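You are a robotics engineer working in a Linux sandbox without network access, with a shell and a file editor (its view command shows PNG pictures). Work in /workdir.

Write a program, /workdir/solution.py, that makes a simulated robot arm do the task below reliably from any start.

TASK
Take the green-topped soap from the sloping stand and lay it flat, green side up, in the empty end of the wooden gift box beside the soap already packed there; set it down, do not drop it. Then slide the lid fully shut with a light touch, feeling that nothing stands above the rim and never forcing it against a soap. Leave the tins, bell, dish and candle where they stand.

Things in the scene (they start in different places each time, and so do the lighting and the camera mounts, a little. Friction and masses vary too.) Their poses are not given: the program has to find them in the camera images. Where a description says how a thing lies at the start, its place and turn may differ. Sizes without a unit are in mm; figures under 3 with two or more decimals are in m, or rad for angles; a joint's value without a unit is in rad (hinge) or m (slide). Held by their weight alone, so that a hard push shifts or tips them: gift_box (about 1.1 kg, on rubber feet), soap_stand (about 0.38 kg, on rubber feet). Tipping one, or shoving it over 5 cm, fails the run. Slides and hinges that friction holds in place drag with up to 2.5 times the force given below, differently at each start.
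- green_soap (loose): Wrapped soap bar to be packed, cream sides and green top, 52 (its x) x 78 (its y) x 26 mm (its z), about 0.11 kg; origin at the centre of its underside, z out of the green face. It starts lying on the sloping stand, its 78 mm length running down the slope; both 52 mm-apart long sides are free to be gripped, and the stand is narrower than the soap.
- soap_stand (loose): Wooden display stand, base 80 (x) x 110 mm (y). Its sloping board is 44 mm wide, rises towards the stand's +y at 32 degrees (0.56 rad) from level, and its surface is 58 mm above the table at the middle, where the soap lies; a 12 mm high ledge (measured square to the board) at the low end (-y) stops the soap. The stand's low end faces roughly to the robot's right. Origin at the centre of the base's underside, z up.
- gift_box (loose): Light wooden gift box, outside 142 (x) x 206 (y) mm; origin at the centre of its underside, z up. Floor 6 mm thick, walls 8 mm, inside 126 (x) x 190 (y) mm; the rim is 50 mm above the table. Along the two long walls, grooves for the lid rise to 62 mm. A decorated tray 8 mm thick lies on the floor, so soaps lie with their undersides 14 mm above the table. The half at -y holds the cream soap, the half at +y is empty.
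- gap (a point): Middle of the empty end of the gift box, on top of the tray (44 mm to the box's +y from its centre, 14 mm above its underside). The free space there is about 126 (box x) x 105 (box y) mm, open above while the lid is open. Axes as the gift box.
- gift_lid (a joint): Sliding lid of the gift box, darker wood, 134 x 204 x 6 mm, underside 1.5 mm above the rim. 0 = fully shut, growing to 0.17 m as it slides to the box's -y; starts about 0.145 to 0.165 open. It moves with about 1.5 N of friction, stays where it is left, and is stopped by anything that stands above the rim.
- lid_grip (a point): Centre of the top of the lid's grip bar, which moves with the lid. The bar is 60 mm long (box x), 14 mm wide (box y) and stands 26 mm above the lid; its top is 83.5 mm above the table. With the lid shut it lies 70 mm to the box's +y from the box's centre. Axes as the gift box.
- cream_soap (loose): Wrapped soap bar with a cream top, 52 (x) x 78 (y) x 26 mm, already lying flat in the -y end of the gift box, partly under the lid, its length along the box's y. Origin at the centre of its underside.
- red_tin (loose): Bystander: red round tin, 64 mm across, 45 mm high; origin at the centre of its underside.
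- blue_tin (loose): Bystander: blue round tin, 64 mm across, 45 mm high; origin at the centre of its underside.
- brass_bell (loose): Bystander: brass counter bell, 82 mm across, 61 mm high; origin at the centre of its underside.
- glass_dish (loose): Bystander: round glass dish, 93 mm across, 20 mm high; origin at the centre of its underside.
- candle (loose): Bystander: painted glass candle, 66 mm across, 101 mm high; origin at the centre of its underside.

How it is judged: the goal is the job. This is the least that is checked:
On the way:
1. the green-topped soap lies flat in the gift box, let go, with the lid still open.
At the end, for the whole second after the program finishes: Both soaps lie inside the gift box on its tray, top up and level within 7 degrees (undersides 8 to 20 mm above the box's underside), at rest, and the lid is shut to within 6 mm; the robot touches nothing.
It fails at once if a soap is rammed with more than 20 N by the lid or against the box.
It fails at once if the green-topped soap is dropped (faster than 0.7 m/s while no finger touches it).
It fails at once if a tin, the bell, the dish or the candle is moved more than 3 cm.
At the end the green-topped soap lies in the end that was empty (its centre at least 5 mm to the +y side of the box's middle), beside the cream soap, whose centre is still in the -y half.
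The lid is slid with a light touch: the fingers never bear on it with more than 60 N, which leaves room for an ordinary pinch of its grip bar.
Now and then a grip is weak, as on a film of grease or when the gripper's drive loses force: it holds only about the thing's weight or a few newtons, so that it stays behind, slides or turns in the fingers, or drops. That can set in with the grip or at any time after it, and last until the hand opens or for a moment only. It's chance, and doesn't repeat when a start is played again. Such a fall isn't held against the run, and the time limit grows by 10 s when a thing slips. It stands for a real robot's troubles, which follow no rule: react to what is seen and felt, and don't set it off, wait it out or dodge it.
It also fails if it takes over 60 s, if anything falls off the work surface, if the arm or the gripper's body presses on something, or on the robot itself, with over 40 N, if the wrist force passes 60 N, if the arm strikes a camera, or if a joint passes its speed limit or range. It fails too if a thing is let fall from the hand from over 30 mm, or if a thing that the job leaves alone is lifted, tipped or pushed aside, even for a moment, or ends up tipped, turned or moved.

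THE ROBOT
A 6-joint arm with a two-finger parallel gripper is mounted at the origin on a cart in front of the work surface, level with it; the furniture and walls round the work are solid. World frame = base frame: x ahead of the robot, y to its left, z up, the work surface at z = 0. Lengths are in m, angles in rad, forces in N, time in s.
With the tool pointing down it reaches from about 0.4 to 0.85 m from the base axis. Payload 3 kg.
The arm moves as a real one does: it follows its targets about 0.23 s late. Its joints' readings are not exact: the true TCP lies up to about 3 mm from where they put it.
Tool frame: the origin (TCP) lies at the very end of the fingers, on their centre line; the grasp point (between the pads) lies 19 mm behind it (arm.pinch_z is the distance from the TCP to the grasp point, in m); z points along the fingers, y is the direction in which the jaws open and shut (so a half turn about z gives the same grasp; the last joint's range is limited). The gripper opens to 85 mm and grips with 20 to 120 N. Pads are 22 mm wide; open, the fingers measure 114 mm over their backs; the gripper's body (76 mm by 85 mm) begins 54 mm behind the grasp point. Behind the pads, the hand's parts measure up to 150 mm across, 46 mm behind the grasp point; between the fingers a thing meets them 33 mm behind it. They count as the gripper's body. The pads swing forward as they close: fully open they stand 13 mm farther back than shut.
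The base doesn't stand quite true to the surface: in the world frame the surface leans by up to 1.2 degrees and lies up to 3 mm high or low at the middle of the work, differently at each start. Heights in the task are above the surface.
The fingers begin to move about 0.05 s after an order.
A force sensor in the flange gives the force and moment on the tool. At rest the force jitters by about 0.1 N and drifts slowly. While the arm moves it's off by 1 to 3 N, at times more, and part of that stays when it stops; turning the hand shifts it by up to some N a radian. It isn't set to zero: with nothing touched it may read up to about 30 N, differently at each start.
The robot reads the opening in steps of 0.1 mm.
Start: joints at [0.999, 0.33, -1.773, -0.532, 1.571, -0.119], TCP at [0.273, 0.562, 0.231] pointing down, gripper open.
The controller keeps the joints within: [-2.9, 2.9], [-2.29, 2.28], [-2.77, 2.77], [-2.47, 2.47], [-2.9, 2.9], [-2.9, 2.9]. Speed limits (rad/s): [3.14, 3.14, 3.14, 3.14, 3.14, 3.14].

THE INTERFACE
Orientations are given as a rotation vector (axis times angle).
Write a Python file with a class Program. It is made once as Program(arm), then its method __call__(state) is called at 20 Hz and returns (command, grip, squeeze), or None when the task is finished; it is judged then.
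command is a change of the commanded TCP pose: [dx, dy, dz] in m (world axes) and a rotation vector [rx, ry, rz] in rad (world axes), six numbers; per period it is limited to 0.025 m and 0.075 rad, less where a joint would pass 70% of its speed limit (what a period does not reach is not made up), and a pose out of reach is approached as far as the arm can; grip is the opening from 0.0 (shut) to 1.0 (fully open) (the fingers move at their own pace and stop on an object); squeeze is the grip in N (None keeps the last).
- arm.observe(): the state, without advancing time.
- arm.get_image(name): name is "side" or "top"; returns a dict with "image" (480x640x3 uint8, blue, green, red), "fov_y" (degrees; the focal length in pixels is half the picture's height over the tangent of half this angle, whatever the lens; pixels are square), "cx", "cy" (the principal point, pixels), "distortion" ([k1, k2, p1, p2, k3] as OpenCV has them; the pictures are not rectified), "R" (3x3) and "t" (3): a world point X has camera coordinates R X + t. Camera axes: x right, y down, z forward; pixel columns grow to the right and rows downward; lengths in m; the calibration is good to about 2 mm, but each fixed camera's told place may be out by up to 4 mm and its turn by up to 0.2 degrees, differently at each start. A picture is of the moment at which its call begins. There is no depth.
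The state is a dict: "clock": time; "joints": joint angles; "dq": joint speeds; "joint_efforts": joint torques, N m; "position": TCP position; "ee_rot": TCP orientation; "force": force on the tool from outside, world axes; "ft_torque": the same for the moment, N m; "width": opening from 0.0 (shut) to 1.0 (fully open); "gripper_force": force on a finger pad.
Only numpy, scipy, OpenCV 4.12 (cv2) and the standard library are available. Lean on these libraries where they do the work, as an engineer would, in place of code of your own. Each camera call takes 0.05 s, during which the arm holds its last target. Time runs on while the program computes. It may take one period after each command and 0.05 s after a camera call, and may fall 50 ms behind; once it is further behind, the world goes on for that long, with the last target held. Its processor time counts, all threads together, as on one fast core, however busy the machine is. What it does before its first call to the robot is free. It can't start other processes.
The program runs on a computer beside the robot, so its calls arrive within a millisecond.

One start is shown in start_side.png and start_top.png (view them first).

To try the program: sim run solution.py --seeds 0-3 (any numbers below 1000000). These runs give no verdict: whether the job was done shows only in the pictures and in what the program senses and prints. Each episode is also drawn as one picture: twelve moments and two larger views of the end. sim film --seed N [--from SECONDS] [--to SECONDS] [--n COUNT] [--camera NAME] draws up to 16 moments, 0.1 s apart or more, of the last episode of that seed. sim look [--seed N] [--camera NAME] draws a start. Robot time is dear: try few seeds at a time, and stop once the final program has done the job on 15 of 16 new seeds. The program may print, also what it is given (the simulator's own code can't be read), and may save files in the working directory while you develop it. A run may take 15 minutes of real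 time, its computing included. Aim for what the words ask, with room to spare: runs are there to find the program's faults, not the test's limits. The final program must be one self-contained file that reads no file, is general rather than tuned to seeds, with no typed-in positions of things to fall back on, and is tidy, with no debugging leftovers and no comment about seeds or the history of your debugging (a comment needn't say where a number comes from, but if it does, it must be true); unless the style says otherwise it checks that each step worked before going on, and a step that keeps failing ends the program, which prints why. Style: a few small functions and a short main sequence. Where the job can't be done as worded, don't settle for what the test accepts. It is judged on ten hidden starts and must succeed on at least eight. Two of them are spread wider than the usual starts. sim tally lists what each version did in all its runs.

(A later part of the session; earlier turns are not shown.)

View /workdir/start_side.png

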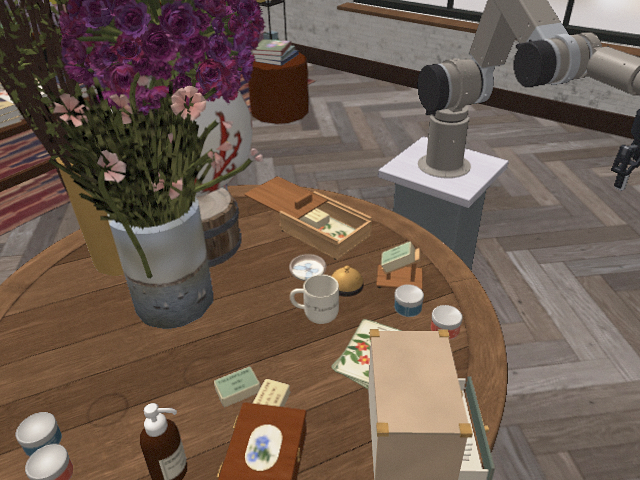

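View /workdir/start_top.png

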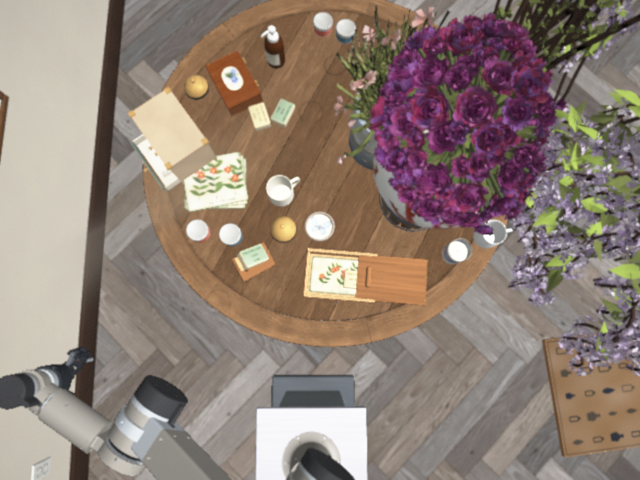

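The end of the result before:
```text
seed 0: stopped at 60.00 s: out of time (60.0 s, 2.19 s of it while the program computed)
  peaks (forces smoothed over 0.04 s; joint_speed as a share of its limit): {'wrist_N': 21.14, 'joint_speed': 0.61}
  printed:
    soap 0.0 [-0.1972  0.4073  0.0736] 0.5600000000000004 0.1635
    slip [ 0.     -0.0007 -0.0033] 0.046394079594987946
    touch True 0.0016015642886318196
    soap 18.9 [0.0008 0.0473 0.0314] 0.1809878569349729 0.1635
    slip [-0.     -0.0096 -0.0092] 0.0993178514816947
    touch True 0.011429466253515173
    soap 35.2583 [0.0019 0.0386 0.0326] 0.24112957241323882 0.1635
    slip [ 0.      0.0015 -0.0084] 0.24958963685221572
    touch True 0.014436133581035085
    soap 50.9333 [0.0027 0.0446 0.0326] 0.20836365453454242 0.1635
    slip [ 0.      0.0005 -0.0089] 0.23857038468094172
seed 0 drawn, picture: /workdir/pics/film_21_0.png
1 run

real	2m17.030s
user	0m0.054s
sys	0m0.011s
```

View /workdir/pics/film_21_0.png

```bash
cd /workdir; cat > show.py <<'E'
import pickle,glob,sys,cv2,numpy as np
np.set_printoptions(suppress=True,linewidth=200,precision=1)
f=sorted(glob.glob('logs/*.pkl'))[int(sys.argv[1])] if len(sys.argv[1])<5 else 'logs/%s.pkl'%sys.argv[1]
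L=pickle.load(open(f,'rb'))
if len(sys.argv)>2:
    f0=L['st'][0][0]['force']
    for s,r in L['st'][::int(sys.argv[4]) if len(sys.argv)>4 else 1]:
        if float(sys.argv[2])<=s['clock']<=float(sys.argv[3]): print('%.2f'%s['clock'],s['position']*1000,s['force']-f0,'w%.1f g%.1f'%(s['width']*85,s['gripper_force']),r[0][:3]*1000 if r else None)
T=[]
for n,s,d in L['img']:
    a=d['image'][215:345,210:470] if n=='top' else d['image'][160:290,220:480]
    a=cv2.resize(a,None,fx=2.4,fy=2.4,interpolation=cv2.INTER_CUBIC); cv2.putText(a,'%.1f'%s['clock'],(3,20),0,.6,(0,255,255),2); T.append(a)
while len(T)%3: T.append(T[0]*0)
cv2.imwrite('z.png',np.vstack([np.hstack(T[i:i+3]) for i in range(0,len(T),3)]))
E
python3 show.py -1 1 19 2
```

View /workdir/z.png

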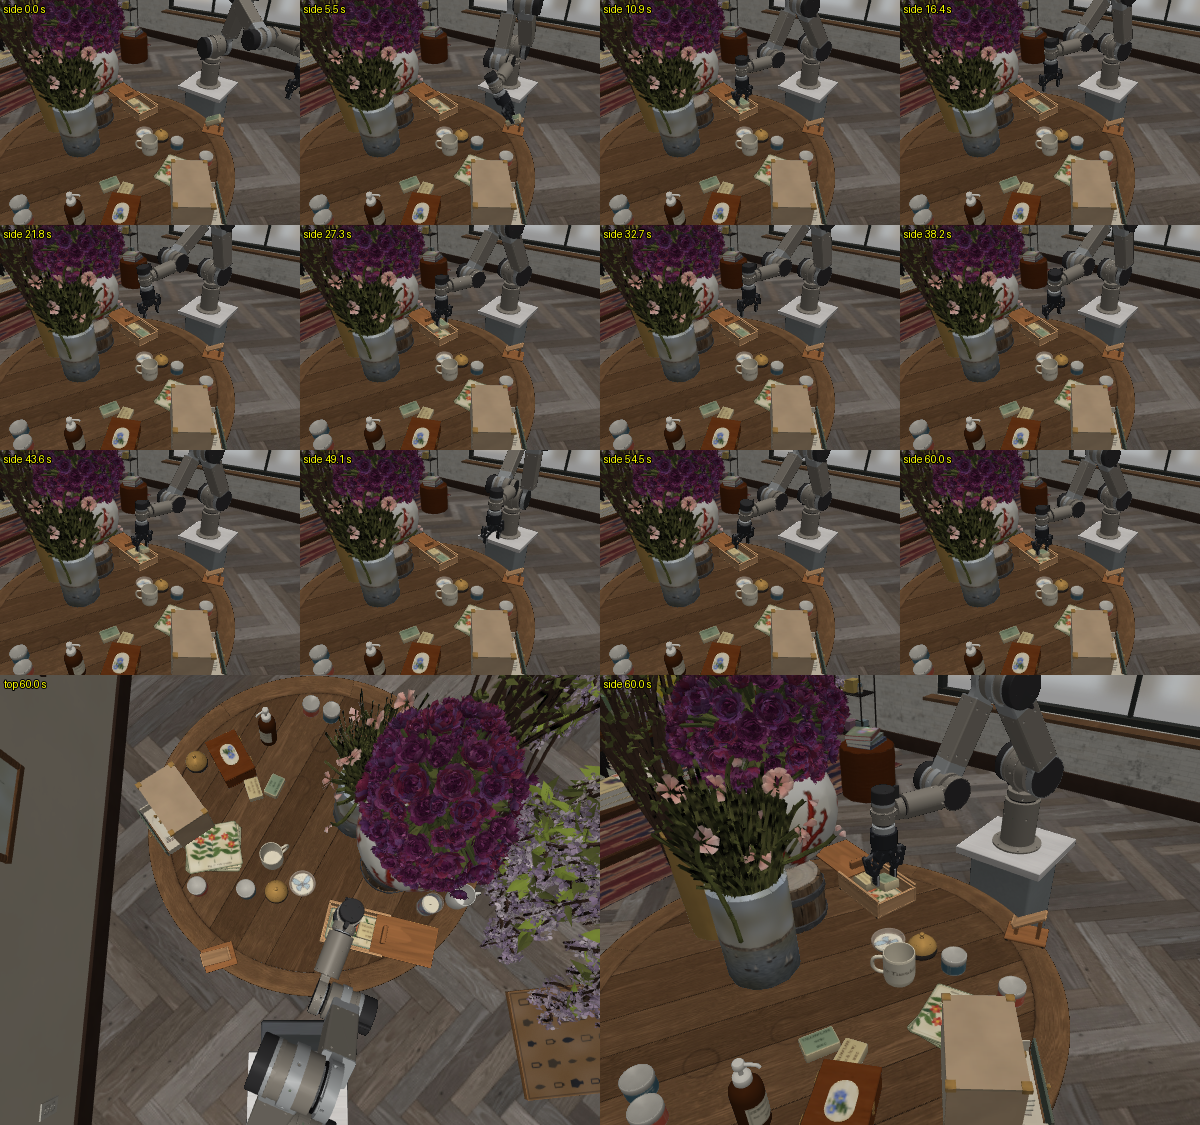

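```text
1.06 [276.8 556.5 230.5] [-1.2  1.6  0. ] w85.0 g0.0 [  7.4 -12.7  -2.6]
1.16 [284.  544.6 227.8] [-1.2  1.2  0.5] w85.0 g0.0 [  9.1 -15.5  -3.2]
1.26 [295.6 526.4 223.8] [-1.5  1.6  0.6] w85.0 g0.0 [ 10.3 -17.6  -3.7]
1.36 [311.1 501.8 218.3] [-1.9  3.2 -0.3] w85.0 g0.0 [ 11.  -18.7  -3.9]
1.46 [329.7 471.8 211.7] [-1.5  0.6  0. ] w85.0 g0.0 [ 11.1 -19.   -4. ]
1.56 [350.3 437.9 204.3] [-3.2  1.5  1.2] w85.0 g0.0 [ 10.7 -18.3  -3.8]
1.66 [371.6 401.7 196.7] [-2.4  0.9  1.7] w85.0 g0.0 [  9.7 -16.6  -3.5]
1.76 [392.8 365.3 189.1] [-3.   0.7 -0.2] w85.0 g0.0 [  8.3 -14.2  -3. ]
1.86 [414.8 331.3 184.5] [-2.  -0.9  1.8] w85.0 g0.0 [  6.4 -11.   -2.3]
1.96 [431.1 298.7 177. ] [-3.  -1.6  1.2] w85.0 g0.0 [ 4.3 -7.3 -1.5]
2.06 [445.1 271.5 172. ] [-3.7 -1.   2. ] w85.0 g0.0 [ 1.9 -3.2 -0.7]
2.16 [456.8 250.6 168.2] [-3.7 -1.   1.6] w85.0 g0.0 [-0.3  1.  -2.6]
2.26 [464.4 236.8 165.5] [-3.7 -1.2  2.7] w85.0 g0.0 [ -1.3   4.1 -11.1]
2.36 [467.6 230.8 160.8] [-3.7 -1.2  4.2] w85.0 g0.0 [ -1.6   4.8 -13.1]
2.46 [470.7 231.3 149.6] [-3.3 -0.9  3.9] w85.0 g0.0 [-0.9  2.7 -7.4]
2.56 [472.4 233.9 131.6] [-3.6 -1.4  3.2] w85.0 g0.0 [0. 0. 0.]
2.66 [470.9 238.8 114. ] [-4.3 -0.8  2. ] w85.0 g0.0 [0. 0. 0.]
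2.76 [469.6 242.1 103.9] [-3.3 -0.4  1.8] w85.0 g0.0 [0. 0. 0.]
2.86 [468.2 244.2  98.7] [-4.3 -1.2  2.8] w85.0 g0.0 [0. 0. 0.]
2.96 [466.5 245.9  95.5] [-3.6 -0.9  3.1] w85.0 g0.0 [0. 0. 0.]
3.06 [465.4 247.   93.8] [-2.6 -1.   2.3] w85.0 g0.0 [0. 0. 0.]
3.16 [464.6 247.7  92.9] [-3.6 -1.7  2. ] w85.0 g0.0 [0. 0. 0.]
3.26 [464.2 248.   92.5] [-3.4 -1.3  3. ] w85.0 g0.0 [0. 0. 0.]
3.36 [464.  248.2  92.2] [-4.1 -1.6  2.9] w85.0 g0.0 [-0.3  0.9 -1.5]
3.46 [463.8 248.4  92. ] [-4.3 -1.1  3.5] w85.0 g0.0 [-0.3  0.9 -1.5]
3.56 [463.6 249.   91. ] [-4.1 -1.4  2.8] w85.0 g0.0 [-0.3  0.9 -1.5]
3.66 [463.2 250.2  88.9] [-3.8 -1.7  2.3] w85.0 g0.0 [-0.3  0.9 -1.5]
3.76 [462.6 251.7  86.3] [-3.9 -1.2  2.8] w85.0 g0.0 [-0.3  0.9 -1.5]
3.86 [462.1 253.4  83.5] [-4.2 -1.7  3.2] w85.0 g0.0 [-0.3  0.9 -1.5]
3.96 [461.5 255.1  80.6] [-4.3 -1.1  3.1] w85.0 g0.0 [-0.3  0.9 -1.5]
4.06 [461.  256.9  77.6] [-4.  -0.7  3.2] w85.0 g0.0 [-0.3  0.9 -1.5]
4.16 [460.4 258.7  74.7] [-3.8 -1.5  2.9] w85.0 g0.0 [-0.3  0.9 -1.5]
4.26 [459.8 260.4  71.7] [-2.9 -2.1  2.8] w85.0 g0.0 [0. 0. 0.]
4.36 [459.3 262.   69.1] [-4.3 -1.4  1.7] w85.0 g0.0 [0. 0. 0.]
4.46 [459.  262.8  67.6] [-3.6 -1.3  2.7] w85.0 g0.0 [0. 0. 0.]
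4.56 [458.9 263.3  67. ] [-3.6 -1.1  3. ] w85.0 g0.0 [0. 0. 0.]
4.66 [458.9 263.4  66.7] [-4.2 -1.5  3.1] w72.9 g0.0 [0. 0. 0.]
4.76 [458.8 263.5  66.6] [-4.3 -1.5  2.8] w58.8 g0.0 [0. 0. 0.]
4.86 [459.  263.7  66.9] [-3.9 -2.6  3.4] w50.7 g52.2 [0. 0. 0.]
4.96 [459.  263.7  66.9] [-3.8 -1.8  3.1] w50.7 g52.1 [0. 0. 0.]
5.06 [459.  263.7  66.9] [-3.8 -1.8  3. ] w50.7 g52.1 [0. 0. 0.]
5.16 [459.  263.7  66.9] [-4.1 -2.   3.1] w50.7 g52.1 [ 0.1 -0.4  1.1]
5.26 [459.  263.7  66.9] [-3.8 -2.   3.2] w50.7 g52.1 [ 0.3 -0.9  2.3]
5.36 [459.  263.7  66.9] [-3.8 -1.9  3.8] w50.7 g52.1 [ 0.4 -1.2  3.2]
5.46 [457.6 263.5  67.9] [-4.3 -1.6  0.9] w50.7 g52.0 [ 0.4 -1.3  3.5]
5.56 [456.7 263.3  72.6] [-4.1 -0.6  1.4] w50.7 g52.0 [ 0.4 -1.2  3.2]
5.66 [456.8 260.9  78.6] [-3.4 -1.   1.2] w50.7 g52.0 [ 0.3 -0.9  2.3]
5.76 [457.2 257.7  84.6] [-4.6 -0.6  0.6] w50.7 g52.0 [ 0.1 -0.4  1.1]
5.86 [459.5 254.9  91. ] [-3.4 -1.   1.5] w50.7 g52.0 [0.  0.  0.6]
5.96 [461.1 252.9  95.4] [-3.9 -1.3  1.4] w50.7 g52.0 [0.  0.  1.8]
6.06 [461.9 251.8  98.4] [-3.9 -0.5  0.8] w50.7 g52.0 [0.  0.  0.6]
6.16 [462.3 251.3 101.3] [-4.2 -0.5  1. ] w50.7 g52.0 [ 0.2 -0.7 -0. ]
6.26 [462.6 251.  103.5] [-4.1 -1.2  0.7] w50.7 g52.0 [ 0.4 -1.6 -0. ]
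6.36 [462.9 250.2 104.6] [-3.8 -0.7  1.1] w50.7 g52.0 [ 0.6 -2.6 -0.1]
6.46 [463.6 248.1 105.1] [-4.4 -0.5  1.2] w50.7 g52.0 [ 0.9 -3.5 -0.1]
6.56 [464.9 244.6 105.5] [-5.  -1.   0.9] w50.7 g52.0 [ 1.1 -4.3 -0.1]
6.66 [466.9 239.3 105.9] [-3.3  0.4  1.4] w50.7 g52.0 [ 1.3 -5.2 -0.1]
6.76 [469.4 232.4 106.3] [-4.9 -0.3  1.4] w50.7 g52.0 [ 1.5 -5.9 -0.1]
6.86 [472.4 223.7 106.7] [-4. -0.  2.] w50.7 g52.0 [ 1.7 -6.7 -0.2]
6.96 [474.8 213.3 106.3] [-4.6 -0.6  1.3] w50.7 g52.0 [ 1.8 -7.3 -0.2]
7.06 [476.9 201.4 105.3] [-4.4  0.2  1.7] w50.7 g52.0 [ 2.  -7.9 -0.2]
7.16 [479.8 188.  104.6] [-3.1  0.7  2.3] w50.7 g52.0 [ 2.1 -8.4 -0.2]
7.26 [483.1 173.5 104.1] [-4.   0.7  1. ] w50.7 g52.0 [ 2.2 -8.8 -0.2]
7.36 [486.4 157.8 103.2] [-3.4  0.4  1.3] w50.7 g52.0 [ 2.3 -9.2 -0.2]
7.46 [489.4 141.1 101.9] [-3.6  1.2  1.2] w50.7 g52.0 [ 2.4 -9.4 -0.2]
7.56 [492.  123.7 100.2] [-3.4  0.8  0.5] w50.7 g52.0 [ 2.4 -9.6 -0.2]
7.66 [497.5 105.6 100.5] [-3.5  0.3  0.4] w50.7 g52.0 [ 2.4 -9.6 -0.2]
7.76 [503.5  86.8 101.6] [-3.2  1.   1. ] w50.7 g52.0 [ 2.4 -9.6 -0.2]
7.86 [509.3  67.7 103.2] [-2.3  0.2  1.9] w50.7 g52.0 [ 2.4 -9.5 -0.2]
7.96 [514.   48.6 102.6] [-3.4  0.4  0.3] w50.7 g52.0 [ 2.3 -9.3 -0.2]
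8.06 [517.8  29.7 100.7] [-2.7  0.7 -1. ] w50.7 g52.0 [ 2.3 -9.  -0.2]
8.16 [523.   10.8 100. ] [-2.8  0.3 -0.4] w50.7 g52.0 [ 2.2 -8.6 -0.2]
8.26 [527.9  -7.7  99.5] [-1.4  0.6 -0.4] w50.7 g52.0 [ 2.  -8.2 -0.2]
8.36 [532.5 -25.6  99.1] [-2.5 -0.6 -0.3] w50.7 g52.0 [ 1.9 -7.6 -0.2]
8.46 [536.9 -42.6  98.7] [-2.3  0.4 -0.4] w50.7 g52.0 [ 1.8 -7.  -0.2]
8.56 [541.  -58.8  98.3] [-2.3  0.4 -0.3] w50.7 g52.0 [ 1.6 -6.3 -0.1]
8.66 [544.8 -73.8  98. ] [-2.3 -0.7 -1.7] w50.7 g52.0 [ 1.4 -5.6 -0.1]
8.76 [548.2 -87.7  97.7] [-0.5  0.7 -1.1] w50.7 g52.0 [ 1.2 -4.8 -0.1]
8.86 [ 551.3 -100.1   97.5] [-1.9  0.4 -1.3] w50.7 g52.0 [ 1.  -3.9 -0.1]
8.96 [ 554.1 -111.    97.2] [-1.9 -0.4 -1.1] w50.7 g52.0 [ 0.8 -3.  -0.1]
9.06 [ 556.4 -120.4   97. ] [-2.6  0.4 -0.9] w50.7 g52.0 [ 0.5 -2.1 -0. ]
9.16 [ 558.2 -128.    96.8] [-1.  1. -1.] w50.7 g52.0 [ 0.3 -1.2 -0. ]
9.26 [ 559.7 -133.9   96.7] [-1.6  0.6 -0.5] w50.7 g52.0 [ 0.1 -0.2 -0. ]
9.36 [ 560.7 -138.    96.6] [-0.6  1.4 -1.7] w50.7 g52.0 [0. 0. 0.]
9.46 [ 561.3 -140.4   96.6] [-1.7  0.2 -1.1] w50.7 g52.0 [0. 0. 0.]
9.70 [ 561.7 -142.    96.6] [-1.7 -0.1 -1.2] w50.7 g52.0 [ 0.  0. -7.]
9.80 [ 561.9 -142.2   95.8] [-1.4  0.4 -0.4] w50.7 g52.0 [ 0.  0. -7.]
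9.90 [ 563.2 -142.7   90.7] [-2.   0.7 -0.1] w50.7 g52.0 [0. 0. 0.]
10.00 [ 564.6 -143.4   82.3] [-1.6  0.6 -1.9] w50.7 g52.0 [0. 0. 0.]
10.10 [ 564.4 -143.3   75.8] [-0.7  0.5 -0.2] w50.7 g52.1 [0. 0. 0.]
10.20 [ 563.3 -142.9   71.9] [-1.7 -0.  -1.7] w50.7 g52.1 [0. 0. 0.]
10.30 [ 562.7 -142.6   70.2] [-0.9 -0.2 -0.7] w50.7 g52.1 [0. 0. 0.]
10.40 [ 562.4 -142.5   69.4] [-1.3  0.5 -0.7] w50.7 g52.1 [0. 0. 0.]
10.50 [ 562.1 -142.4   69. ] [-1.1  0.8 -0.7] w50.7 g52.1 [0. 0. 0.]
10.60 [ 562.  -142.3   68.8] [-0.9  0.6 -0.5] w50.7 g52.1 [ 0.  0. -1.]
10.70 [ 561.9 -142.3   68.5] [-0.7  0.5 -0.4] w50.7 g52.1 [ 0.  0. -1.]
10.80 [ 561.9 -142.3   67.3] [-1.5  0.2 -0.5] w50.7 g52.1 [ 0.  0. -1.]
10.90 [ 561.8 -142.3   65.7] [-1.   0.6 -0.7] w50.7 g52.1 [ 0.  0. -1.]
11.00 [ 561.8 -142.3   63.9] [-0.8  0.5 -1.7] w50.7 g52.1 [ 0.  0. -1.]
11.10 [ 561.7 -142.3   61.9] [-1.6 -0.5 -1.3] w50.7 g52.1 [ 0.  0. -1.]
11.20 [ 561.7 -142.3   59.9] [-1.8  0.5 -1.5] w50.7 g52.1 [ 0.  0. -1.]
11.30 [ 561.7 -142.3   57.9] [-2.1  0.1 -0.8] w50.7 g52.1 [ 0.  0. -1.]
11.40 [ 561.7 -142.3   55.9] [-1.6  0.2 -0.7] w50.7 g52.1 [ 0.  0. -1.]
11.50 [ 561.7 -142.3   53.9] [-1.6  0.5 -1.5] w50.7 g52.1 [ 0.  0. -1.]
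11.60 [ 561.7 -142.2   51.9] [-1.7  0.5 -0.4] w50.7 g52.1 [ 0.  0. -1.]
11.70 [ 561.7 -142.3   49.9] [-1.2  0.1 -0.9] w50.7 g52.1 [ 0.  0. -1.]
11.80 [ 561.7 -142.3   47.9] [-0.6  0.6 -0.9] w50.7 g52.1 [ 0.  0. -1.]
11.90 [ 561.7 -142.3   45.9] [-0.3  0.1 -1.1] w50.7 g52.1 [ 0.  0. -1.]
12.00 [ 561.7 -142.2   43.9] [-1.1 -0.1 -1.3] w50.7 g52.1 [ 0.  0. -1.]
12.10 [ 561.6 -142.2   41.9] [-1.4  0.1 -0.9] w50.7 g52.1 [ 0.  0. -1.]
12.20 [ 561.6 -142.2   39.8] [-1.2  0.5 -0.7] w50.7 g52.1 [ 0.  0. -1.]
12.30 [ 561.5 -142.1   37.7] [-1.9  0.9 -1.1] w50.7 g52.1 [ 0.  0. -1.]
12.40 [ 561.4 -142.1   35.7] [-2.1  0.5 -1. ] w50.7 g52.1 [ 0.  0. -1.]
12.50 [ 561.2 -142.1   33.6] [-0.3  0.6 -0.5] w50.7 g52.1 [0. 0. 0.]
12.60 [ 561.1 -142.    31.8] [-0.6  0.8 -0.7] w50.7 g52.1 [0. 0. 0.]
12.70 [ 561.  -142.    30.8] [-1.1  0.5 -1. ] w50.7 g52.1 [0. 0. 0.]
12.80 [ 561.  -141.9   30.3] [-0.8  1.1 -0.8] w50.7 g52.1 [ 0.   0.  -0.4]
12.90 [ 561.  -141.9   30. ] [-0.9  0.6 -0.6] w50.7 g52.1 [ 0.   0.  -0.4]
13.00 [ 560.9 -141.9   29.5] [-0.7  0.1 -0.6] w50.7 g52.1 [ 0.   0.  -0.4]
13.10 [ 560.9 -141.9   28.8] [-0.8  0.6 -0.9] w50.7 g52.1 [ 0.   0.  -0.4]
13.20 [ 560.8 -141.9   28. ] [-1.1  0.3 -0.4] w50.7 g52.1 [ 0.   0.  -0.4]
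13.30 [ 560.7 -141.8   27.2] [-1.5 -0.6 -1.4] w50.7 g52.1 [ 0.   0.  -0.4]
13.40 [ 560.6 -141.8   26.3] [-2.3  0.3 -0.7] w50.7 g52.1 [ 0.   0.  -0.4]
13.50 [ 560.5 -141.8   25.5] [-2.9  1.  -1. ] w50.7 g52.1 [ 0.   0.  -0.4]
13.60 [ 561.3 -142.1   25.2] [-1.5  0.1 -0.7] w50.7 g52.1 [ 0.   0.  -0.4]
13.70 [ 561.5 -142.2   24.6] [-1.3 -0.1 -1.1] w50.7 g52.1 [ 0.   0.  -0.4]
13.80 [ 561.6 -142.2   23.8] [-1.2  0.1 -0.8] w50.7 g52.1 [ 0.   0.  -0.4]
13.90 [ 561.6 -142.2   23.1] [-1.9  0.9 -0.4] w50.7 g52.1 [ 0.   0.  -0.4]
14.00 [ 561.7 -142.2   22.3] [-1.5  1.  -0.4] w50.7 g52.1 [ 0.   0.  -0.4]
14.10 [ 561.7 -142.2   21.5] [-1.9  0.8 -0.3] w50.7 g52.1 [ 0.   0.  -0.4]
14.20 [ 561.7 -142.2   20.7] [-1.5  0.5 -0.8] w50.7 g52.1 [ 0.   0.  -0.4]
14.30 [ 561.7 -142.3   19.9] [-1.8  0.4  0.1] w50.7 g52.1 [ 0.   0.  -0.4]
14.40 [ 562.1 -142.4   19.6] [-2.8  0.4  8. ] w50.7 g53.1 [0. 0. 0.]
14.50 [ 562.4 -142.5   19.6] [-1.3  0.3  0.9] w56.5 g0.0 [0. 0. 0.]
14.60 [ 562.3 -142.5   19.6] [-1.5  0.1  0.3] w67.8 g0.0 [0. 0. 0.]
14.70 [ 562.3 -142.5   19.6] [-1.4 -0.3  0.4] w68.0 g0.0 [0. 0. 0.]
14.80 [ 562.3 -142.5   19.6] [-1.6 -0.2 -0. ] w68.0 g0.0 [0. 0. 0.]
14.90 [ 562.3 -142.5   19.6] [-1.7 -0.2  0.2] w68.0 g0.0 [0.  0.  3.2]
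15.00 [ 562.  -142.3   19.2] [-1.7  0.  -0.9] w68.0 g0.0 [0. 0. 7.]
15.10 [ 562.  -142.4   22.2] [-1.7  1.1 -0.6] w68.0 g0.0 [ 0.  0. 10.]
15.20 [ 562.9 -142.7   31.8] [-1.3 -0.3 -0.8] w68.0 g0.0 [ 0.   0.  11.8]
15.30 [ 563.6 -143.    46.4] [-1.6 -0.1 -1.3] w68.0 g0.0 [ 0.   0.  12.2]
15.40 [ 562.8 -142.7   64.4] [-1.2  0.1 -0.7] w68.0 g0.0 [ 0.   0.  11.1]
15.50 [ 561.9 -142.3   85.1] [-1.1 -0.2 -0.6] w68.0 g0.0 [0.  0.  8.6]
15.60 [ 562.2 -142.4  107.1] [-1.1 -0.2 -0. ] w68.0 g0.0 [0.  0.  5.2]
15.70 [ 562.2 -142.4  127. ] [-1.4  0.7  0.5] w68.0 g0.0 [0.  0.  1.1]
15.80 [ 562.  -142.4  142.3] [-1.3  0.6 -0.3] w68.0 g0.0 [-0.7  1.8  0.2]
15.90 [ 561.6 -142.2  151.6] [-1.   0.6 -0.5] w80.2 g0.0 [-1.7  4.1  0.4]
16.00 [ 560.7 -141.8  156.7] [-1.5  0.2 -0.3] w85.0 g0.0 [-2.6  6.4  0.6]
16.10 [ 561.  -140.1  162.5] [-0.3 -0.9  0.4] w85.0 g0.0 [-3.5  8.7  0.9]
16.20 [ 557.1 -130.3  163.9] [-1.3 -1.1 -0.4] w85.0 g0.0 [-4.4 10.8  1.1]
16.30 [ 550.5 -115.3  163.9] [-0.7 -1.5 -0.7] w85.0 g0.0 [-5.2 12.7  1.3]
16.40 [542.4 -96.4 164.5] [-2.1 -1.2 -0.2] w85.0 g0.0 [-5.9 14.5  1.5]
16.50 [533.8 -74.6 166.6] [-0.6 -0.2  0. ] w85.0 g0.0 [-6.6 16.1  1.6]
16.60 [523.8 -49.1 169.3] [-1.3 -0.5 -0.2] w85.0 g0.0 [-7.1 17.4  1.8]
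16.70 [512.6 -20.1 172.6] [-1.8  0.8 -0.4] w85.0 g0.0 [-7.6 18.6  1.9]
16.80 [501.   11.8 176.9] [-0.6  0.  -0.1] w85.0 g0.0 [-8.  19.4  2. ]
16.90 [488.3  46.5 181.4] [ 0.4 -0.2 -0.4] w85.0 g0.0 [-8.2 20.1  2. ]
17.00 [473.5  83.6 185. ] [-1.5 -0.7 -0.2] w85.0 g0.0 [-8.4 20.4  2. ]
17.10 [458.1 122.2 188.8] [-0.1 -0.3 -0.2] w85.0 g0.0 [-8.4 20.5  2.1]
17.20 [442.  161.9 192.6] [-0.6 -1.3 -0.1] w85.0 g0.0 [-8.3 20.3  2. ]
17.30 [422.6 201.3 193.1] [-3.   0.3 -0.9] w85.0 g0.0 [-8.1 19.8  2. ]
17.40 [405.6 241.1 197.4] [-2.4  0.1 -1.4] w85.0 g0.0 [-7.8 19.   1.9]
17.50 [390.  281.  204.1] [-1.3  0.4 -0.4] w85.0 g0.0 [-7.4 18.   1.8]
17.60 [374.  319.7 208.5] [-1.2  0.7 -1.8] w85.0 g0.0 [-6.9 16.8  1.7]
17.70 [358.6 356.9 212.6] [-2.3  0.3 -0.4] w85.0 g0.0 [-6.3 15.3  1.5]
17.80 [343.9 392.2 216.4] [-1.  -0.   0.4] w85.0 g0.0 [-5.6 13.6  1.4]
17.90 [330.2 425.1 219.9] [-1.4  1.1 -0.6] w85.0 g0.0 [-4.8 11.7  1.2]
18.00 [317.5 455.1 223.1] [-2.1  1.1 -0.5] w85.0 g0.0 [-4.   9.7  1. ]
18.10 [306.2 481.9 225.9] [-2.2 -0.3 -0.4] w85.0 g0.0 [-3.1  7.6  0.8]
18.20 [296.3 504.9 228.3] [-2.  -0.9 -1.1] w85.0 g0.0 [-2.2  5.3  0.5]
18.30 [288.  524.  230.2] [-0.4 -0.2  0.4] w85.0 g0.0 [-1.2  3.   0.3]
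18.40 [281.5 538.8 231.7] [-1.1  0.4 -0.3] w85.0 g0.0 [-0.2  0.6  0.1]
18.50 [277.2 549.6 232.5] [-2.2 -0.1  0.1] w85.0 g0.0 [0. 0. 0.]
18.60 [274.9 556.1 232.3] [-1.9  0.3 -0.5] w85.0 g0.0 [0. 0. 0.]
18.70 [273.9 559.3 231.9] [-1.2 -0.2 -0.6] w85.0 g0.0 [0. 0. 0.]
18.80 [273.5 560.8 231.6] [-1.4  0.3 -0.5] w85.0 g0.0 [0. 0. 0.]
18.90 [273.3 561.5 231.4] [-0.6 -0.5 -0.5] w85.0 g0.0 [ 0.3 -0.6 -0.1]
```

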